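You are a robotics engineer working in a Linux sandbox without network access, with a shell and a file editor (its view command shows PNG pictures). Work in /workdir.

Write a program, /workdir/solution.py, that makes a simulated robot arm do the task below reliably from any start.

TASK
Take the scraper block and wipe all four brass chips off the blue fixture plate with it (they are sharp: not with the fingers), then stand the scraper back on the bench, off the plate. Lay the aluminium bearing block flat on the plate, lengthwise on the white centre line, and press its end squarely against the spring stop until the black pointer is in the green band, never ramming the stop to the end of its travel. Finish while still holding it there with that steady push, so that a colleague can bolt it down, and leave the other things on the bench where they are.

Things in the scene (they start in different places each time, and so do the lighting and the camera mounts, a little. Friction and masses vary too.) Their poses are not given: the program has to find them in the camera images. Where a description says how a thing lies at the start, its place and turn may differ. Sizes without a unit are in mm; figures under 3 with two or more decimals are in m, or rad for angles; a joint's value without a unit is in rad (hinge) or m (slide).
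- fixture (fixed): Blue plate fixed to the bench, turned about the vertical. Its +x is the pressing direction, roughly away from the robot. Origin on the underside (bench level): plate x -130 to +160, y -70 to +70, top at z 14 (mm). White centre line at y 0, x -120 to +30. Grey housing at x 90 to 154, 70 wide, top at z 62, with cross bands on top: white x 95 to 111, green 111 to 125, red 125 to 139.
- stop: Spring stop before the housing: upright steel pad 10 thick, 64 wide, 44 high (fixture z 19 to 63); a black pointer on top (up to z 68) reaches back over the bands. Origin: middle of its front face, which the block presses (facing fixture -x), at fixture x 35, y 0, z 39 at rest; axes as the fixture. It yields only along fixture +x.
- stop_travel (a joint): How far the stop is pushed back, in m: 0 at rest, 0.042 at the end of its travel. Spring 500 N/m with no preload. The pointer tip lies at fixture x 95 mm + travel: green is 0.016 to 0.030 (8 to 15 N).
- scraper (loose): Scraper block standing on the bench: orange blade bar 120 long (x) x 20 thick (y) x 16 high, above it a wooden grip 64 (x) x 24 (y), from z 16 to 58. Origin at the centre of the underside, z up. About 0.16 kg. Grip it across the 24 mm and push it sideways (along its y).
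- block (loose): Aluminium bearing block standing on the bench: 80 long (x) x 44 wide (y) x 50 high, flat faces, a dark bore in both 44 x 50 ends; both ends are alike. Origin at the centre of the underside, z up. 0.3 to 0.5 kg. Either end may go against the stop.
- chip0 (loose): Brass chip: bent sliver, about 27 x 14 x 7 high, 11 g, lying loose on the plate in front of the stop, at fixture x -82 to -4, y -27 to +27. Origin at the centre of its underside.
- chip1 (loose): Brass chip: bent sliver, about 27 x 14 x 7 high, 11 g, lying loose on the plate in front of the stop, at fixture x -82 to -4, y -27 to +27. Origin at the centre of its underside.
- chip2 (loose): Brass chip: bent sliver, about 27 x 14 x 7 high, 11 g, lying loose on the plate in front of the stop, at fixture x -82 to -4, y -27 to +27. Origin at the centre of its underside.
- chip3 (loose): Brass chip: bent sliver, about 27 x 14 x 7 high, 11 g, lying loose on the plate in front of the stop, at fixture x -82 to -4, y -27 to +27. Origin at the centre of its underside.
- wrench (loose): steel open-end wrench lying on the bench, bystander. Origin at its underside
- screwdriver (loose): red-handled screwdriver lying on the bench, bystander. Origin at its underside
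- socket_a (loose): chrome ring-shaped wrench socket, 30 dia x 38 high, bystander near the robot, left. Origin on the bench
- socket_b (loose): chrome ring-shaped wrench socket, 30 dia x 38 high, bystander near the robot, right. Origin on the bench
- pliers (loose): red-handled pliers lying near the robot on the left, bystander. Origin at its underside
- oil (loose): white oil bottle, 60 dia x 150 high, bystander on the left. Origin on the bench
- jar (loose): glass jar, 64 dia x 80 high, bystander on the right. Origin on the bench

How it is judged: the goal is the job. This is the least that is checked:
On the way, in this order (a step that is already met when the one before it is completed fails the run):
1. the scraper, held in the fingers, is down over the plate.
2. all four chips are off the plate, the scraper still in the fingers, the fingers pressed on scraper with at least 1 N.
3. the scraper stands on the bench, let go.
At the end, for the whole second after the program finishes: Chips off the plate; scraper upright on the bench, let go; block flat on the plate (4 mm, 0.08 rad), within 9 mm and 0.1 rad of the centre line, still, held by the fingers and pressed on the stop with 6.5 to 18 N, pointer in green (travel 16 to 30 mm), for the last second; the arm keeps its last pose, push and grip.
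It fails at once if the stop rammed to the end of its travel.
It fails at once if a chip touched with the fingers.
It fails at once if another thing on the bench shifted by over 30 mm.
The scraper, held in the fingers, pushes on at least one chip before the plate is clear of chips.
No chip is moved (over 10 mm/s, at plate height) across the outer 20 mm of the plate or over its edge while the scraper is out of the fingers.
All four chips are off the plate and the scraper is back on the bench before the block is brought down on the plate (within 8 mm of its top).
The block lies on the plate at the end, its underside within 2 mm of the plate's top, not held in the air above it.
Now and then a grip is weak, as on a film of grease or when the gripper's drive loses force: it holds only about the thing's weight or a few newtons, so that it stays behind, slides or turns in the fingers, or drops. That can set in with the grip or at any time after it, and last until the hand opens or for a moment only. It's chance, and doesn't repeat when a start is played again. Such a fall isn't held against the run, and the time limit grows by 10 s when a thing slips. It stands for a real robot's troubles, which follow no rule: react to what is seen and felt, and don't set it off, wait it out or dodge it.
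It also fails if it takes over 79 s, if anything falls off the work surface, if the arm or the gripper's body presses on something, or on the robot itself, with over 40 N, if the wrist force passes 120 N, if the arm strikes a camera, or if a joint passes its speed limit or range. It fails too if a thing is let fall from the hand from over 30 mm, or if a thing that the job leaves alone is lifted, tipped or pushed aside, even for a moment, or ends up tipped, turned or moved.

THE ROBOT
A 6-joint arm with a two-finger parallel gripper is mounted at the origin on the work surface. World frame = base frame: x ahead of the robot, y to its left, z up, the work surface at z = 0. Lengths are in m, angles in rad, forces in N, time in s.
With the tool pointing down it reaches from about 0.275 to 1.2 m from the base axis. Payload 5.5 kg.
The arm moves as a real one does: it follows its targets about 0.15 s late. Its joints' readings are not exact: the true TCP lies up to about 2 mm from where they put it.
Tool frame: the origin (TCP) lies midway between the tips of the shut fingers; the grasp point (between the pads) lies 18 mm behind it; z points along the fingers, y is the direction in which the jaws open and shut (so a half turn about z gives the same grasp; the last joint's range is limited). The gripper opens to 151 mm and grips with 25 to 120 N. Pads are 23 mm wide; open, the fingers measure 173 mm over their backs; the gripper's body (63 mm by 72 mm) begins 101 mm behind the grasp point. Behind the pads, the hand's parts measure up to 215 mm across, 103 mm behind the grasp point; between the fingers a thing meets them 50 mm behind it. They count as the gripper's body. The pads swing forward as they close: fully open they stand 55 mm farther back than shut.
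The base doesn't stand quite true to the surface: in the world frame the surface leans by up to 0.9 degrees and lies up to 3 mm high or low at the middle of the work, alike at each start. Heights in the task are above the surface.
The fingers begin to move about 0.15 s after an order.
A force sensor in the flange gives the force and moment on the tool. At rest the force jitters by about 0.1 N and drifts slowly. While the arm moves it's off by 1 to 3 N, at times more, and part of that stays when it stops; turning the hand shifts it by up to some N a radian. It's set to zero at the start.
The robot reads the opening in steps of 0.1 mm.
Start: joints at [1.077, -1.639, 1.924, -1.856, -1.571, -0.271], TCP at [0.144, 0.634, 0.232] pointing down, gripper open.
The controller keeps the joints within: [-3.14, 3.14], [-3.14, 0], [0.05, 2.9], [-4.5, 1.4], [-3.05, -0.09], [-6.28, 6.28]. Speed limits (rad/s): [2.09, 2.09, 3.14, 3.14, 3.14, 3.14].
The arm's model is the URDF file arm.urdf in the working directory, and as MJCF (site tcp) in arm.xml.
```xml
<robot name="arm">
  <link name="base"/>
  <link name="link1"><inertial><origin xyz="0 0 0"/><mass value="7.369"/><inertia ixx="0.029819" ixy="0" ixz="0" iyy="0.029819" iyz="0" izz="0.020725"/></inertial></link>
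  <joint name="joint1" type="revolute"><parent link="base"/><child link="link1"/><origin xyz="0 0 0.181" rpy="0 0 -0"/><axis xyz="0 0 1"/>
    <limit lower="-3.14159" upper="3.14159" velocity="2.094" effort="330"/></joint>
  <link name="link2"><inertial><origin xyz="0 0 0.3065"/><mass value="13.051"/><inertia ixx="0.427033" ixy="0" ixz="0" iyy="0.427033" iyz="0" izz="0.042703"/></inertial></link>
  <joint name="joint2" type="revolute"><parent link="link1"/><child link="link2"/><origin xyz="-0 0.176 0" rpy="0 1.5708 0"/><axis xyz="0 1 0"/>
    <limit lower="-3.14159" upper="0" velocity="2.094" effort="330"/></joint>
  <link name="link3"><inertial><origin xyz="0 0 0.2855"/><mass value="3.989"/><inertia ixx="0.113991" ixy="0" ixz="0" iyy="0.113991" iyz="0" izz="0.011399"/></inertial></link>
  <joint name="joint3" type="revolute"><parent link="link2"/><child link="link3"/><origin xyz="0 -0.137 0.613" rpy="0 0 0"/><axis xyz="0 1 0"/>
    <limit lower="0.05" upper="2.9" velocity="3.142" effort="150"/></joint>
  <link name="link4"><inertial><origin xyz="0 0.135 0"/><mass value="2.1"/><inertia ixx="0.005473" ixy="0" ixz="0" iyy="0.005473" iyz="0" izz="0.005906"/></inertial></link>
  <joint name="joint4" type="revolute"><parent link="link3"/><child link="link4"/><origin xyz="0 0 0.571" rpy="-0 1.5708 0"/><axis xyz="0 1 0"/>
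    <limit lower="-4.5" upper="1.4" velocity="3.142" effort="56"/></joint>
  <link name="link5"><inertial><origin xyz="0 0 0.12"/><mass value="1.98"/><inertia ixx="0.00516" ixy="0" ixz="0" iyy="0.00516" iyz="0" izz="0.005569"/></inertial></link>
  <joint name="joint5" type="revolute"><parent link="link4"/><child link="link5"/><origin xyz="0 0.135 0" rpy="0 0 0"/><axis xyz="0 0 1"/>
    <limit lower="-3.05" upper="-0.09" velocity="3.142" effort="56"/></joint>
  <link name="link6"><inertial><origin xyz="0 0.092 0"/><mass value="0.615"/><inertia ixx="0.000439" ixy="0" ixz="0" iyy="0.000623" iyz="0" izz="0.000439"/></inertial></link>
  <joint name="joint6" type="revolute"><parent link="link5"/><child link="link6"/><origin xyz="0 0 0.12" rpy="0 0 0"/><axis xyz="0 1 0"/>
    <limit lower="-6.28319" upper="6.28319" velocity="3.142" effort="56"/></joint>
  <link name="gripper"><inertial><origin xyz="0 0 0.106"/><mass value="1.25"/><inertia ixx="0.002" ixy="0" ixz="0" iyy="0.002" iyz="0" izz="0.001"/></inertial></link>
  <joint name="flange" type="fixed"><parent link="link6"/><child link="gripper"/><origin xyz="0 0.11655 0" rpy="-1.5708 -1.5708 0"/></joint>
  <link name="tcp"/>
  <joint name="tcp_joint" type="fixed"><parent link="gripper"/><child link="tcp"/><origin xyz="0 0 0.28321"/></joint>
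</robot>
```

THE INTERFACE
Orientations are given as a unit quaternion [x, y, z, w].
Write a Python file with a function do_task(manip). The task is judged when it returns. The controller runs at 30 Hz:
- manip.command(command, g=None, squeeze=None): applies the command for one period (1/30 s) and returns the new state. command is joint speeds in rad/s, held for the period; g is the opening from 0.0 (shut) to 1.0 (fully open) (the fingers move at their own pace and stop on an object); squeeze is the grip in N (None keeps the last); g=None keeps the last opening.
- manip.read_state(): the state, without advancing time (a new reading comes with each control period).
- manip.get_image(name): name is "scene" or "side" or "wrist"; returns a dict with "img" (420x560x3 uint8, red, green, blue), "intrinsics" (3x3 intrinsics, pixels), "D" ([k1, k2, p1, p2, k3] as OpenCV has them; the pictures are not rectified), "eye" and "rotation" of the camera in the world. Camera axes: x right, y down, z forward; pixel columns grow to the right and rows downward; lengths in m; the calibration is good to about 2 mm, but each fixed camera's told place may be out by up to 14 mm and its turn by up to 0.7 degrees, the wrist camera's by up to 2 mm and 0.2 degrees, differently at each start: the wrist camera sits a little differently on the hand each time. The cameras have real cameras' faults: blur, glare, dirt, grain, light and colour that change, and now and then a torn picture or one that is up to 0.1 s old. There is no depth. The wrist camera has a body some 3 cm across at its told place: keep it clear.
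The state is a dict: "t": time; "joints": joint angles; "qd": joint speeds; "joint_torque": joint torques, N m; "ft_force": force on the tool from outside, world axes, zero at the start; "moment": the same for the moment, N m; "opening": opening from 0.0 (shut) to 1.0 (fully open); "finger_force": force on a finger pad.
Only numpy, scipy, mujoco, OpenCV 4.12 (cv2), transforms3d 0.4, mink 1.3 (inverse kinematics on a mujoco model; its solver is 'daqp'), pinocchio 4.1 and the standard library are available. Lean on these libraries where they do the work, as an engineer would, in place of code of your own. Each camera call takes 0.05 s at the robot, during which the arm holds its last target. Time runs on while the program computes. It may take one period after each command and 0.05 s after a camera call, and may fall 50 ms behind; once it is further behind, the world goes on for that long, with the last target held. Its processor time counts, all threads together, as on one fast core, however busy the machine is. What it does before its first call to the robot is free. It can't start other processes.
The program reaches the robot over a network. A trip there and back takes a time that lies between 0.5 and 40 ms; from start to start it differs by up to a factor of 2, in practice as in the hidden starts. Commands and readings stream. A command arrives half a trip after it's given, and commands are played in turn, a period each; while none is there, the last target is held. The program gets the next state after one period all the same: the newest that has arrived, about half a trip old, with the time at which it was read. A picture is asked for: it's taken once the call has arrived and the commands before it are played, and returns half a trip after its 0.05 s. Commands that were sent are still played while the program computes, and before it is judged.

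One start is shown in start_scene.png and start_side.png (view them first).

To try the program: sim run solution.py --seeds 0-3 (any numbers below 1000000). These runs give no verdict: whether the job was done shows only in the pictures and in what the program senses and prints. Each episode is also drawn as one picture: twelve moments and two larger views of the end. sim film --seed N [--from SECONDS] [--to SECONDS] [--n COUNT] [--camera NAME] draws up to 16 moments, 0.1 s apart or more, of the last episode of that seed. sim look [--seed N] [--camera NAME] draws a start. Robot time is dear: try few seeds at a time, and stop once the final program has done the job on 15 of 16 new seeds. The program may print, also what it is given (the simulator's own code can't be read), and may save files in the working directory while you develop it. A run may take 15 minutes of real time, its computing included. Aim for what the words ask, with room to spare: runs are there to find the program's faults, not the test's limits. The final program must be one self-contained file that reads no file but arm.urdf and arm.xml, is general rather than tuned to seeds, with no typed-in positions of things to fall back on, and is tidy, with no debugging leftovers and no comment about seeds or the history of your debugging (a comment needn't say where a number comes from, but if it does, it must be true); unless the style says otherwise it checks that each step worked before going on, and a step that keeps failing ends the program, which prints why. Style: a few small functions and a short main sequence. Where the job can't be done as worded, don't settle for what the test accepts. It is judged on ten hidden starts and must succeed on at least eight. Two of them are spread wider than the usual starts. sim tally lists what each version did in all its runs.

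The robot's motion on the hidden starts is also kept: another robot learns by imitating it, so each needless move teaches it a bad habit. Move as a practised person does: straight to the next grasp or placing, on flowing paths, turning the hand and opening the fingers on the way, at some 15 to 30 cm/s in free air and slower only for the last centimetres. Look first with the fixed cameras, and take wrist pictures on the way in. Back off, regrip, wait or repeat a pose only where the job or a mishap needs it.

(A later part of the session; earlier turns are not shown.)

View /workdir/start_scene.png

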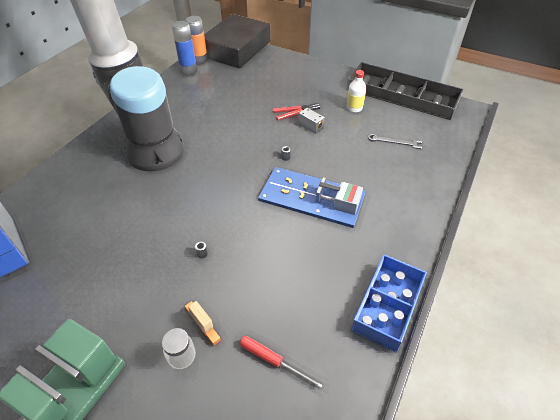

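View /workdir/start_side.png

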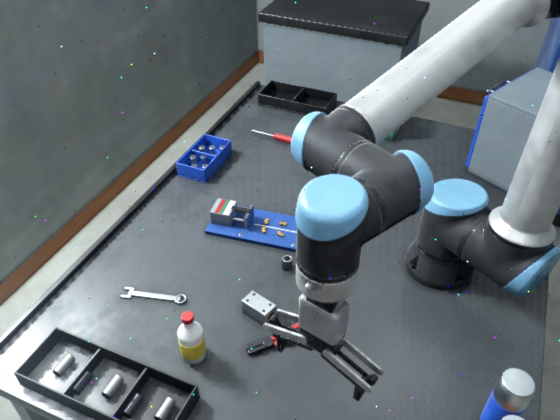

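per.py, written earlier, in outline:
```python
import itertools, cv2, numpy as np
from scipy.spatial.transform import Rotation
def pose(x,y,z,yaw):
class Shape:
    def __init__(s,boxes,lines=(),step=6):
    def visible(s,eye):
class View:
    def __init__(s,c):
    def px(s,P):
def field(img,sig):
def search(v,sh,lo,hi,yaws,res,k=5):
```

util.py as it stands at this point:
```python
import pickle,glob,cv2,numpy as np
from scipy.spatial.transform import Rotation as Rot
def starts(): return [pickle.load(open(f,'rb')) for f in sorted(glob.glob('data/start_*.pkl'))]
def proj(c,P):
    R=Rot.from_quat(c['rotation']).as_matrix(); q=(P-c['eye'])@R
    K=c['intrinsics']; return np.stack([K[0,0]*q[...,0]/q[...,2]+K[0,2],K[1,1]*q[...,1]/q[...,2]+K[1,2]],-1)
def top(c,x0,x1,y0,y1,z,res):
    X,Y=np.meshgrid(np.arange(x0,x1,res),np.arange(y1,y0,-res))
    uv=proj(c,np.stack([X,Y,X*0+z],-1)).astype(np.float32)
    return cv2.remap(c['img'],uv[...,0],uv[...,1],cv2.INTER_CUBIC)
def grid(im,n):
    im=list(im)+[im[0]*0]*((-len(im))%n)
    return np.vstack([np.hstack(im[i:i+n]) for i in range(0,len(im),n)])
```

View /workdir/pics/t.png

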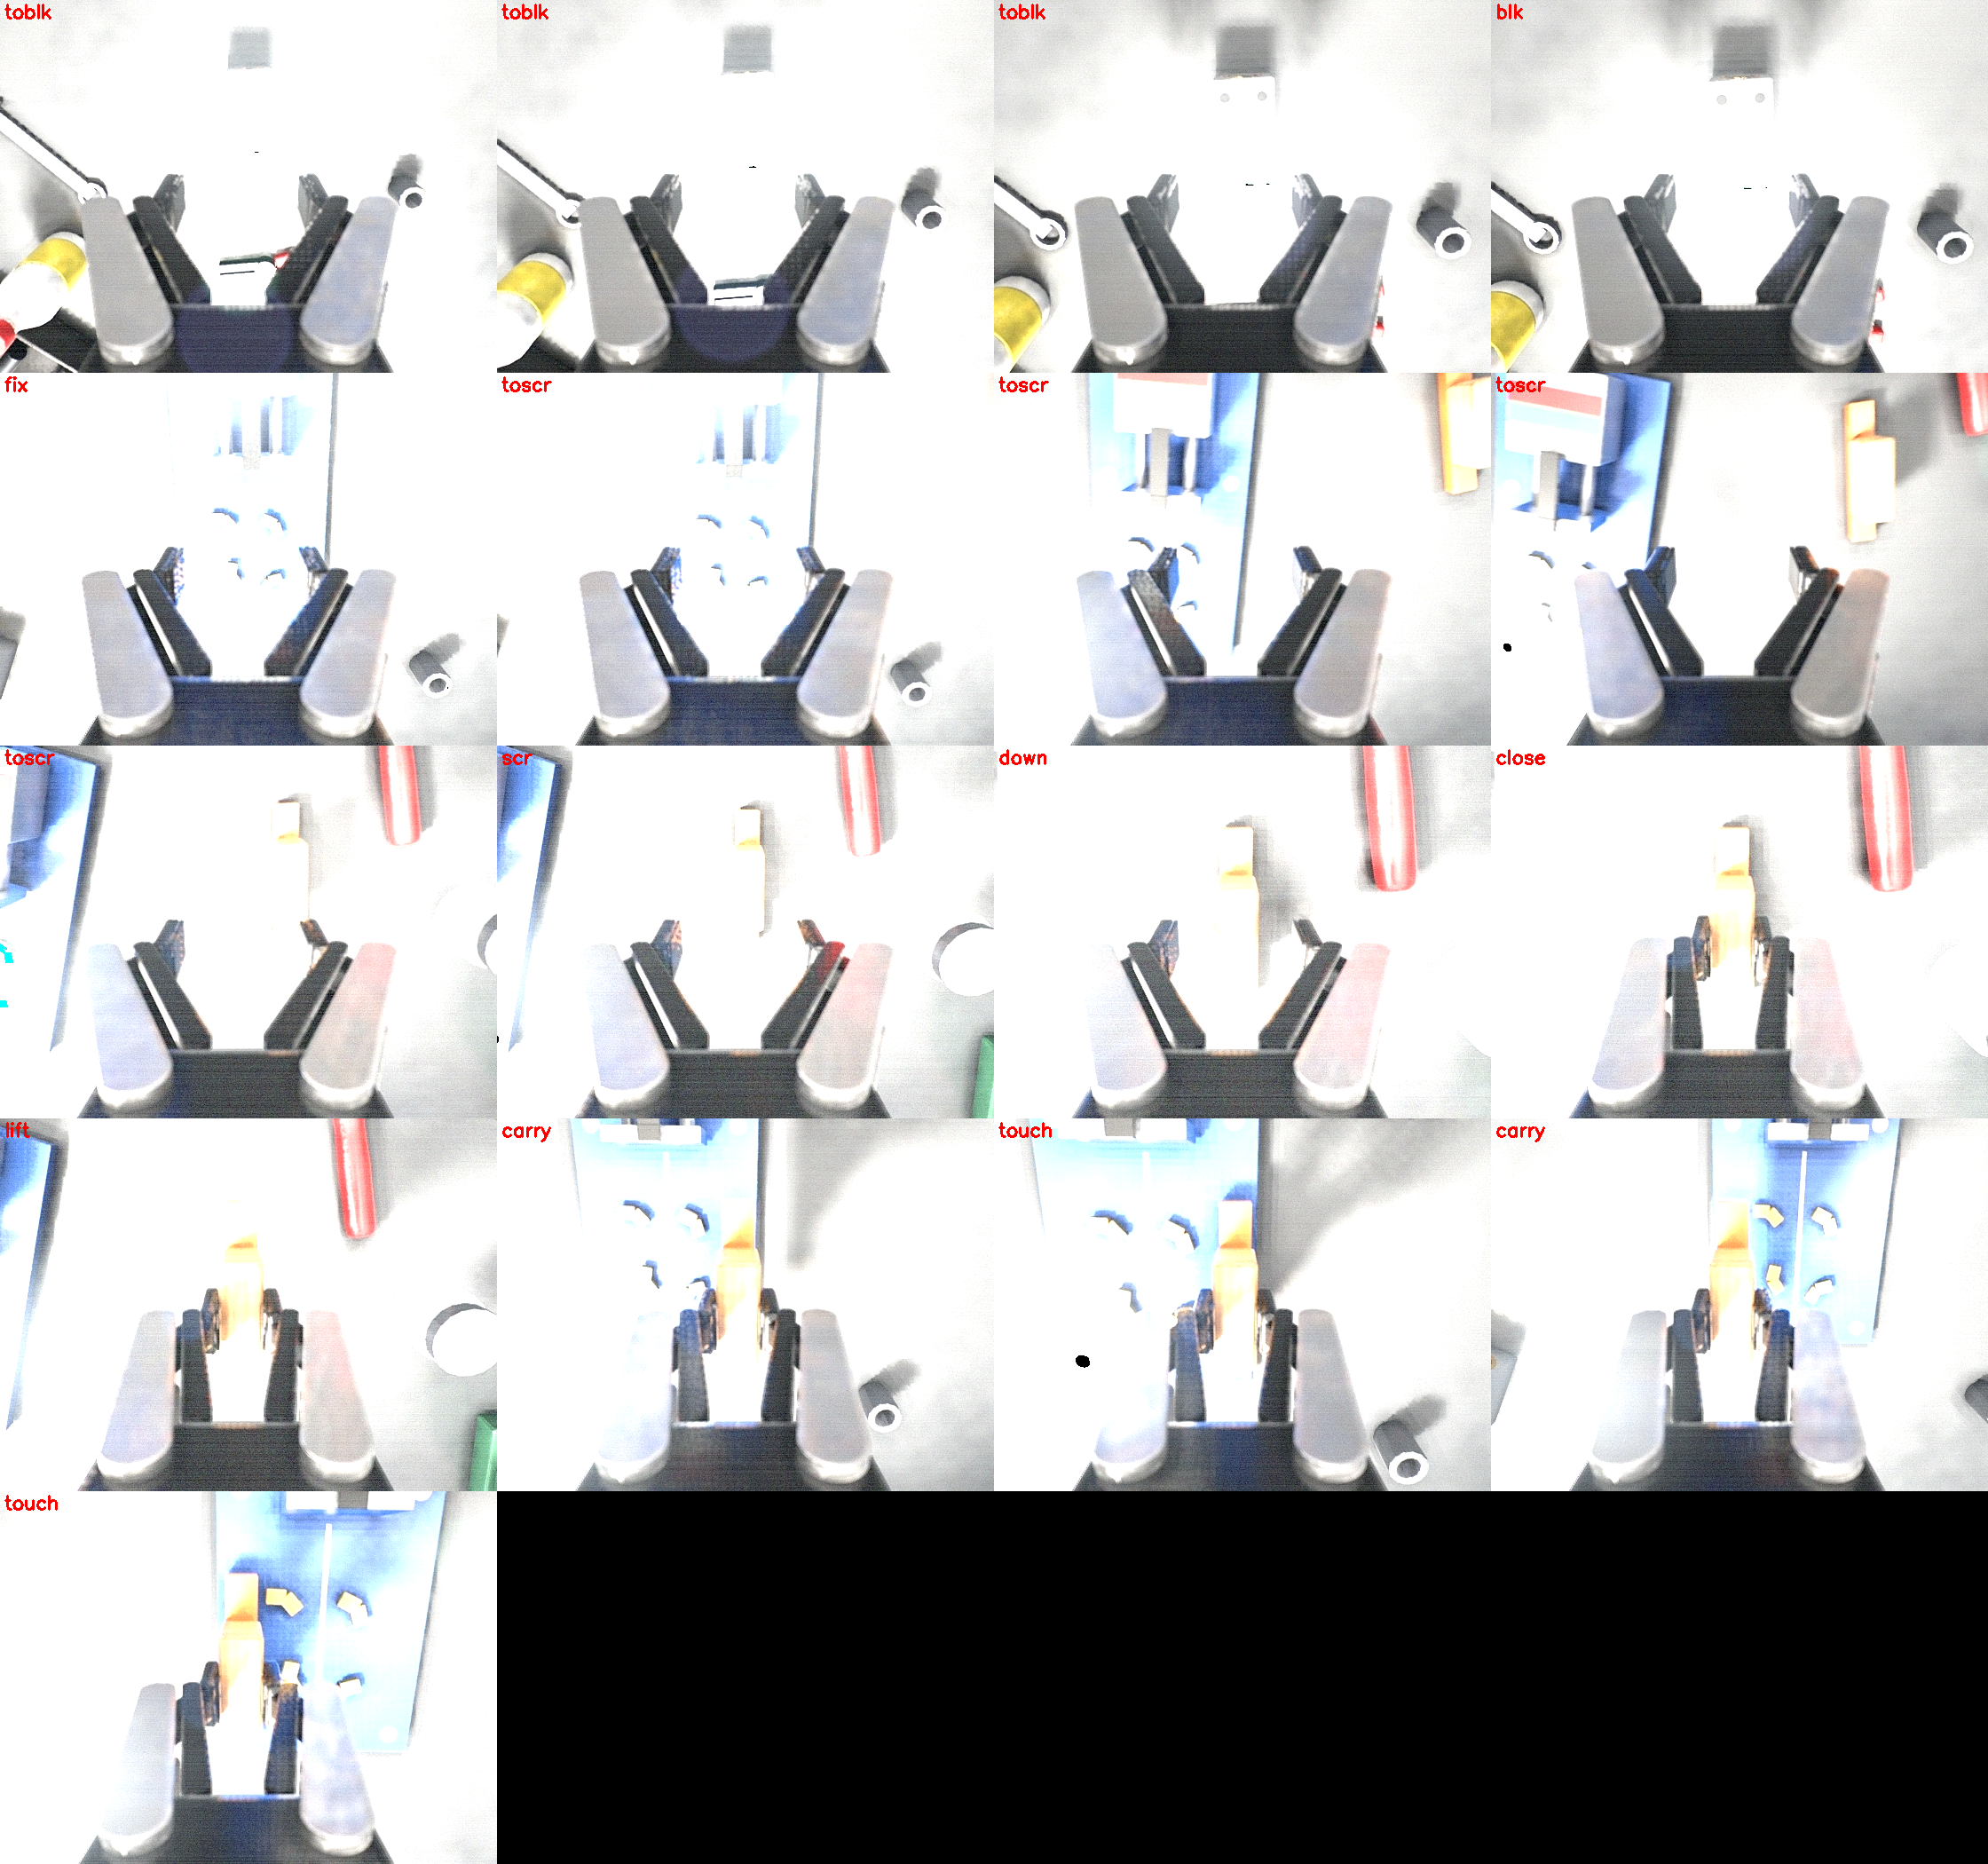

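```bash
cd /workdir; cat > cal_body.py <<'E'
def do_task(m):
    a=Arm(m); a.g=0
    v=View(a.snap('scene'))
    f=xy(search(v,FIX,(.4,-.25),(.8,.25),np.arange(-.8,.81,.05),.004)[0][1])
    a.go(np.array([.42,.17,.2,0]),2.2)
    for x,y in((.42,.17),(.72,.25),(.72,-.27),(.42,-.27)):
        if a.x[0]!=x or a.x[1]!=y:
            a.tag='move'; a.go(np.array([x,y,.16,0]),2 if a.x[1]*y>0 else 2.6,8 if a.x[1]*y<0 else 0)
        a.tag='t';a.go(np.array([x,y,.009,0]),1); a.touch(.006,2)
        print(a.log[-1]['T'][:3,3].round(4),a.st['ft_force'].round(1)); a.go(np.array([x,y,.16,0]),.8)
    a.go(np.array([.56,-.25,.16,0]),1); a.tag='pass'; a.go(np.array([.56,.25,.16,0]),2.5,5); a.go(np.array([.56,0,.16,0]),1.2); a.wait(.5); a.tag='still';a.snap();a.snap()
    pickle.dump((a.log,a.pics,f),open('/workdir/data/cal_%d.pkl'%time.time_ns(),'wb'))
E
cat per.py ex_body.py cal_body.py > cal.py; sim run cal.py --seeds 2-3
cat > t2.py <<'E'
from per import *; from util import *
ims=[]
for fn in sorted(glob.glob('data/cal_*')):
    log,pics,f=pickle.load(open(fn,'rb'))
    for p in pics:
        if p['tag'] in('pass','still'):
            v=View(p); sc,T=search(v,FIX,f[:2]-.04,f[:2]+.04,f[3]+np.arange(-.06,.06,.005),.001)[0]
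            print(p['tag'],'%.3f %.3f'%(p['st']['t'],p['st2']['t']),p['eye'].round(4),p['T'][1,3].round(4),'%.2f'%sc,T[:2,3].round(4),'%.3f'%np.arctan2(T[1,0],T[0,0]))
            im=p['img'].copy(); draw(im,v,FIX,T,(255,0,0)); ims.append(im)
    for l in [l for l in log if l['tag']=='pass'][25:42]: print('%.3f'%l['t'],l['x'][1].round(4),l['T'][1,3].round(4),l['qd'][0].round(3))
cv2.imwrite('pics/t.png',grid(ims[2::3],4)[:,:,::-1])
E
python t2.py
```

View /workdir/pics/t.png

```text
seed 2: ran (36.86 s, 0.13 s of it while the program computed)
  peaks (forces smoothed over 0.04 s; joint_speed as a share of its limit): {'wrist_N': 58.68, 'joint_speed': 0.39}
  printed:
    [4.202e-01 1.700e-01 2.000e-04] [-30.1  -2.7  52.2]
    [ 0.7201  0.25   -0.0022] [-12.3  -3.2  19.8]
    [ 0.7201 -0.2701 -0.0028] [-11.5   3.4  19.7]
    [ 4.201e-01 -2.703e-01 -2.000e-04] [-15.6  13.2  39.3]
seed 3: ran (36.81 s, 0.07 s of it while the program computed)
  peaks (forces smoothed over 0.04 s; joint_speed as a share of its limit): {'wrist_N': 58.88, 'joint_speed': 0.39}
  printed:
    [4.202e-01 1.700e-01 2.000e-04] [-27.4  -4.1  51.7]
    [ 0.7201  0.25   -0.0022] [-11.4  -3.3  20.2]
    [ 0.7201 -0.2701 -0.0028] [-9.6  2.8 19.3]
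    [ 4.201e-01 -2.703e-01 -2.000e-04] [-14.2  11.6  38.6]
seed 2 drawn, picture: /workdir/pics/film_21_2.png
seed 3 drawn, picture: /workdir/pics/film_21_3.png
2 run
pass 30.433 30.500 [ 0.6425 -0.2519  0.3832] -0.2495 0.27 [ 0.547 -0.024] -0.330
pass 30.667 30.733 [ 0.6439 -0.2425  0.3832] -0.2404 0.28 [ 0.547 -0.024] -0.330
pass 30.900 30.958 [ 0.644  -0.2223  0.3832] -0.2207 0.34 [ 0.547 -0.024] -0.325
pass 31.125 31.183 [ 0.6441 -0.193   0.3833] -0.1917 0.43 [ 0.548 -0.024] -0.325
pass 31.350 31.408 [ 0.6442 -0.1559  0.3833] -0.1549 0.42 [ 0.548 -0.023] -0.330
pass 31.575 31.633 [ 0.6442 -0.113   0.3833] -0.1122 0.44 [ 0.548 -0.023] -0.330
pass 31.800 31.858 [ 0.6443 -0.066   0.3833] -0.0654 0.38 [ 0.548 -0.023] -0.315
pass 32.025 32.092 [ 0.6443 -0.0168  0.3833] -0.0162 0.50 [ 0.548 -0.023] -0.315
pass 32.258 32.325 [0.6443 0.0332 0.3833] 0.0339 0.52 [ 0.549 -0.023] -0.320
pass 32.492 32.558 [0.6443 0.0817 0.3833] 0.0825 0.55 [ 0.549 -0.023] -0.310
pass 32.725 32.792 [0.6442 0.1271 0.3833] 0.128 0.50 [ 0.549 -0.023] -0.320
pass 32.958 33.017 [0.6441 0.1677 0.3833] 0.1688 0.47 [ 0.55  -0.024] -0.315
pass 33.183 33.242 [0.6441 0.2014 0.3833] 0.2028 0.42 [ 0.549 -0.023] -0.305
pass 33.408 33.467 [0.644  0.227  0.3832] 0.2288 0.32 [ 0.55  -0.024] -0.315
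pass 33.633 33.692 [0.6439 0.2425 0.3832] 0.2447 0.27 [ 0.529 -0.017] -0.315
still 35.392 35.450 [ 0.6439 -0.0027  0.3832] 0.0 0.48 [ 0.549 -0.024] -0.330
still 35.392 35.508 [ 0.6439 -0.0027  0.3832] 0.0 0.49 [ 0.549 -0.024] -0.330
31.442 -0.1114 -0.1361 0.268
31.475 -0.1023 -0.1307 0.243
31.508 -0.093 -0.1253 0.27
31.542 -0.0835 -0.1192 0.315
31.575 -0.074 -0.1122 0.358
31.667 -0.0643 -0.0913 0.313
31.700 -0.0546 -0.0854 0.282
31.733 -0.0448 -0.0795 0.312
31.767 -0.0349 -0.0729 0.359
31.800 -0.025 -0.0654 0.404
31.892 -0.015 -0.0432 0.345
31.925 -0.005 -0.037 0.311
31.958 0.005 -0.0308 0.341
31.992 0.015 -0.0239 0.389
32.025 0.025 -0.0162 0.432
32.125 0.0349 0.0081 0.34
32.158 0.0448 0.0139 0.304
pass 30.433 30.492 [ 0.6425 -0.2519  0.3832] -0.2495 0.29 [0.62  0.028] -0.010
pass 30.658 30.717 [ 0.6439 -0.2425  0.3832] -0.2405 0.25 [0.62  0.028] -0.010
pass 30.883 30.942 [ 0.644  -0.2225  0.3832] -0.2208 0.26 [0.619 0.027] -0.005
pass 31.108 31.175 [ 0.6441 -0.193   0.3833] -0.1917 0.36 [0.618 0.034] 0.030
pass 31.342 31.400 [ 0.6441 -0.1557  0.3833] -0.1547 0.37 [0.619 0.035] 0.065
pass 31.567 31.625 [ 0.6442 -0.113   0.3833] -0.1122 0.38 [0.619 0.04 ] 0.080
pass 31.792 31.850 [ 0.6443 -0.066   0.3833] -0.0654 0.41 [0.619 0.038] 0.060
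pass 32.017 32.083 [ 0.6443 -0.0168  0.3833] -0.0162 0.33 [0.62  0.037] 0.085
pass 32.250 32.317 [0.6443 0.0332 0.3833] 0.0339 0.28 [0.62  0.037] 0.080
pass 32.483 32.542 [0.6442 0.0817 0.3833] 0.0825 0.32 [0.62  0.038] 0.105
pass 32.708 32.767 [0.6442 0.1268 0.3833] 0.1277 0.43 [0.62  0.038] 0.105
pass 32.933 33.000 [0.6442 0.1674 0.3832] 0.1685 0.48 [0.621 0.037] 0.085
pass 33.167 33.233 [0.6441 0.2016 0.3833] 0.2031 0.42 [0.621 0.039] 0.070
pass 33.400 33.458 [0.644  0.2272 0.3832] 0.229 0.41 [0.621 0.039] 0.070
pass 33.625 33.683 [0.6439 0.2425 0.3832] 0.2448 0.43 [0.621 0.038] 0.060
still 35.383 35.450 [ 0.6439 -0.0026  0.3832] 0.0 0.31 [0.619 0.036] 0.065
still 35.383 35.508 [ 0.6439 -0.0027  0.3832] 0.0 0.31 [0.619 0.037] 0.050
31.433 -0.1114 -0.136 0.266
31.467 -0.1023 -0.1306 0.241
31.500 -0.093 -0.1253 0.271
31.533 -0.0835 -0.1192 0.315
31.567 -0.074 -0.1122 0.358
31.658 -0.0643 -0.0913 0.312
31.692 -0.0546 -0.0854 0.281
31.725 -0.0448 -0.0795 0.313
31.758 -0.0349 -0.0729 0.358
31.792 -0.025 -0.0654 0.402
31.883 -0.015 -0.0432 0.346
31.917 -0.005 -0.037 0.311
31.950 0.005 -0.0308 0.342
31.983 0.015 -0.024 0.389
32.017 0.025 -0.0162 0.431
32.117 0.0349 0.0081 0.339
32.150 0.0448 0.0139 0.304
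```

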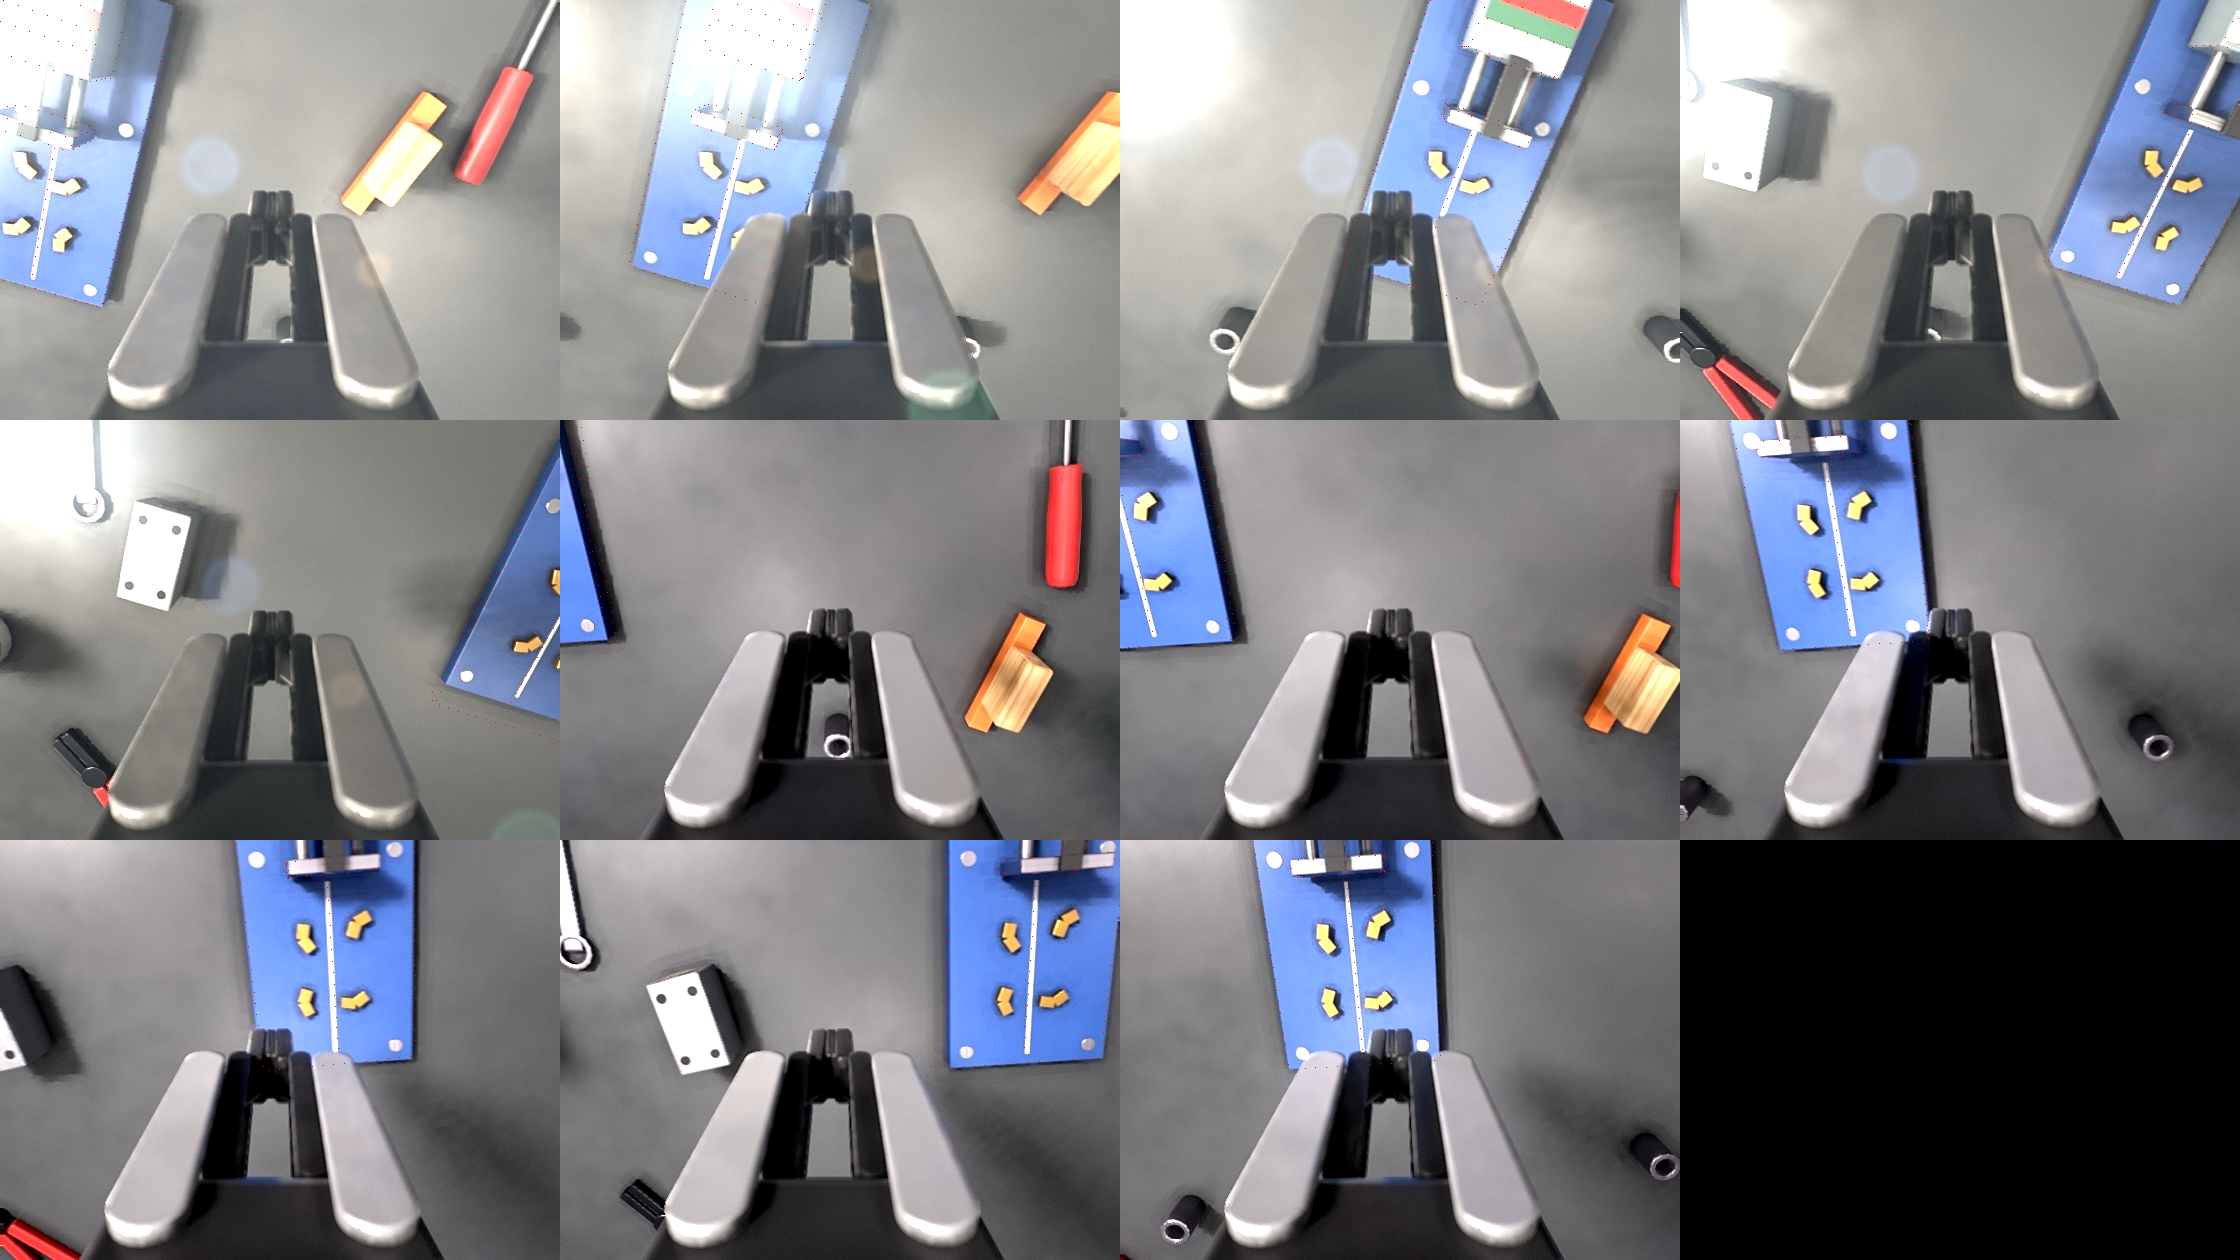

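```bash
cd /workdir; cat > t3.py <<'E'
from per import *; from util import *
np.set_printoptions(precision=4,suppress=True,linewidth=200)
for k,fn in enumerate(sorted(glob.glob('data/cal_*'))):
    log,pics,f=pickle.load(open(fn,'rb'))
    last=-99
    for i,l in enumerate(log):
        if l['tag']=='t' and l['ft_force'][2]-log[i-3]['ft_force'][2]>3.5 and i-last>60:
            last=i
            for m in log[i-2:i+(14 if k==0 else 1):1 if k else 2]: print(m['x'][2].round(4),m['T'][:3,3],m['ft_force'].round(1))
            print()
log,pics,f=pickle.load(open(sorted(glob.glob('data/cal_*'))[0],'rb'))
p=[p for p in pics if p['tag']=='pass'][9]
F=pose(.549,-.023,-.001,-.32); ims=[]
for z in(.014,.068):
    X,Y=np.meshgrid(np.arange(-.14,.17,.00025),np.arange(.08,-.08,-.00025))
    uv=proj(p,np.stack([X,Y,X*0+z],-1)@F[:3,:3].T+F[:3,3]).astype(np.float32)
    ims.append(cv2.remap(p['img'],uv[...,0],uv[...,1],cv2.INTER_CUBIC))
cv2.imwrite('pics/t.png',np.vstack(ims)[:,:,::-1])
E
python t3.py
```

View /workdir/pics/t.png

```text
-0.0002 [0.42   0.17   0.0007] [-1.7 -0.8  0.4]
-0.0006 [0.4201 0.17   0.0004] [-10.1  -1.8  17.6]
-0.0006 [0.4201 0.17   0.0003] [-21.   -2.   37.7]
-0.0006 [0.4202 0.17   0.0003] [-26.6  -2.3  46.8]
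-0.0006 [0.4202 0.17   0.0002] [-28.7  -2.6  50.4]
-0.0006 [0.4202 0.17   0.0002] [-29.3  -2.6  51.3]
-0.0006 [0.4202 0.17   0.0002] [-29.6  -2.6  51.9]
-0.0006 [0.4202 0.17   0.0002] [-29.6  -2.6  52.1]

-0.0026 [ 0.72    0.25   -0.0017] [-1.2 -1.  -0. ]
-0.003 [ 0.72    0.25   -0.0021] [-3.2 -1.8  6.1]
-0.003 [ 0.7201  0.25   -0.0022] [-9.1 -2.7 14.9]
-0.003 [ 0.7201  0.25   -0.0022] [-11.2  -3.2  18.2]
-0.003 [ 0.7201  0.25   -0.0022] [-11.9  -3.2  19.3]
-0.003 [ 0.7201  0.25   -0.0022] [-12.   -3.2  19.9]
-0.003 [ 0.7201  0.25   -0.0022] [-12.4  -3.3  20. ]
-0.003 [ 0.7201  0.25   -0.0022] [-12.4  -3.3  20. ]

-0.0032 [ 0.72   -0.27   -0.0023] [-1.8 -1.2  0.1]
-0.0036 [ 0.72   -0.27   -0.0027] [-3.3 -0.7  6.6]
-0.0036 [ 0.7201 -0.2701 -0.0028] [-8.3  2.  14.7]
-0.0036 [ 0.7201 -0.2701 -0.0028] [-10.1   3.   17.8]
-0.0036 [ 0.7201 -0.2701 -0.0028] [-11.    3.2  19. ]
-0.0036 [ 0.7201 -0.2701 -0.0028] [-11.4   3.3  19.5]
-0.0036 [ 0.7201 -0.2701 -0.0028] [-11.2   3.5  19.5]
-0.0036 [ 0.7201 -0.2701 -0.0028] [-11.3   3.4  19.5]

-0.0006 [ 0.42   -0.27    0.0003] [-1.9 -1.6  0.5]
-0.001 [ 0.42   -0.27   -0.0001] [-3.8  0.7  8.7]
-0.001 [ 0.42   -0.2702 -0.0002] [-10.3   7.9  26.8]
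-0.001 [ 0.4201 -0.2702 -0.0002] [-13.6  11.4  35.3]
-0.001 [ 0.4201 -0.2703 -0.0002] [-14.6  12.8  37.8]
-0.001 [ 0.4201 -0.2703 -0.0002] [-15.1  13.2  39. ]
-0.001 [ 0.4201 -0.2703 -0.0002] [-15.4  13.4  39.4]
-0.001 [ 0.4201 -0.2703 -0.0002] [-15.2  13.1  39.5]

-0.0002 [0.42   0.17   0.0007] [-0.2 -2.3 -0.3]
-0.0004 [0.42   0.17   0.0005] [-0.2 -2.1  1.1]
-0.0006 [0.4201 0.17   0.0004] [-7.6 -2.8 17. ]

-0.0026 [ 0.72    0.25   -0.0017] [-0.5 -2.1 -0.5]
-0.0028 [ 0.72    0.25   -0.0019] [-0.4 -1.8 -0.3]
-0.003 [ 0.72    0.25   -0.0021] [-1.8 -1.9  6.2]

-0.0032 [ 0.72   -0.27   -0.0023] [-0.1 -2.2 -0.3]
-0.0034 [ 0.72   -0.27   -0.0025] [ 0.1 -2.  -0.3]
-0.0036 [ 0.72   -0.27   -0.0027] [-1.3 -1.5  5.9]

-0.0006 [ 0.42   -0.27    0.0003] [ 0.1 -2.7 -1.2]
-0.0008 [ 0.42   -0.27    0.0001] [ 0.4 -3.  -0.8]
-0.001 [ 0.42   -0.27   -0.0001] [-2.  -1.4  7.8]
```

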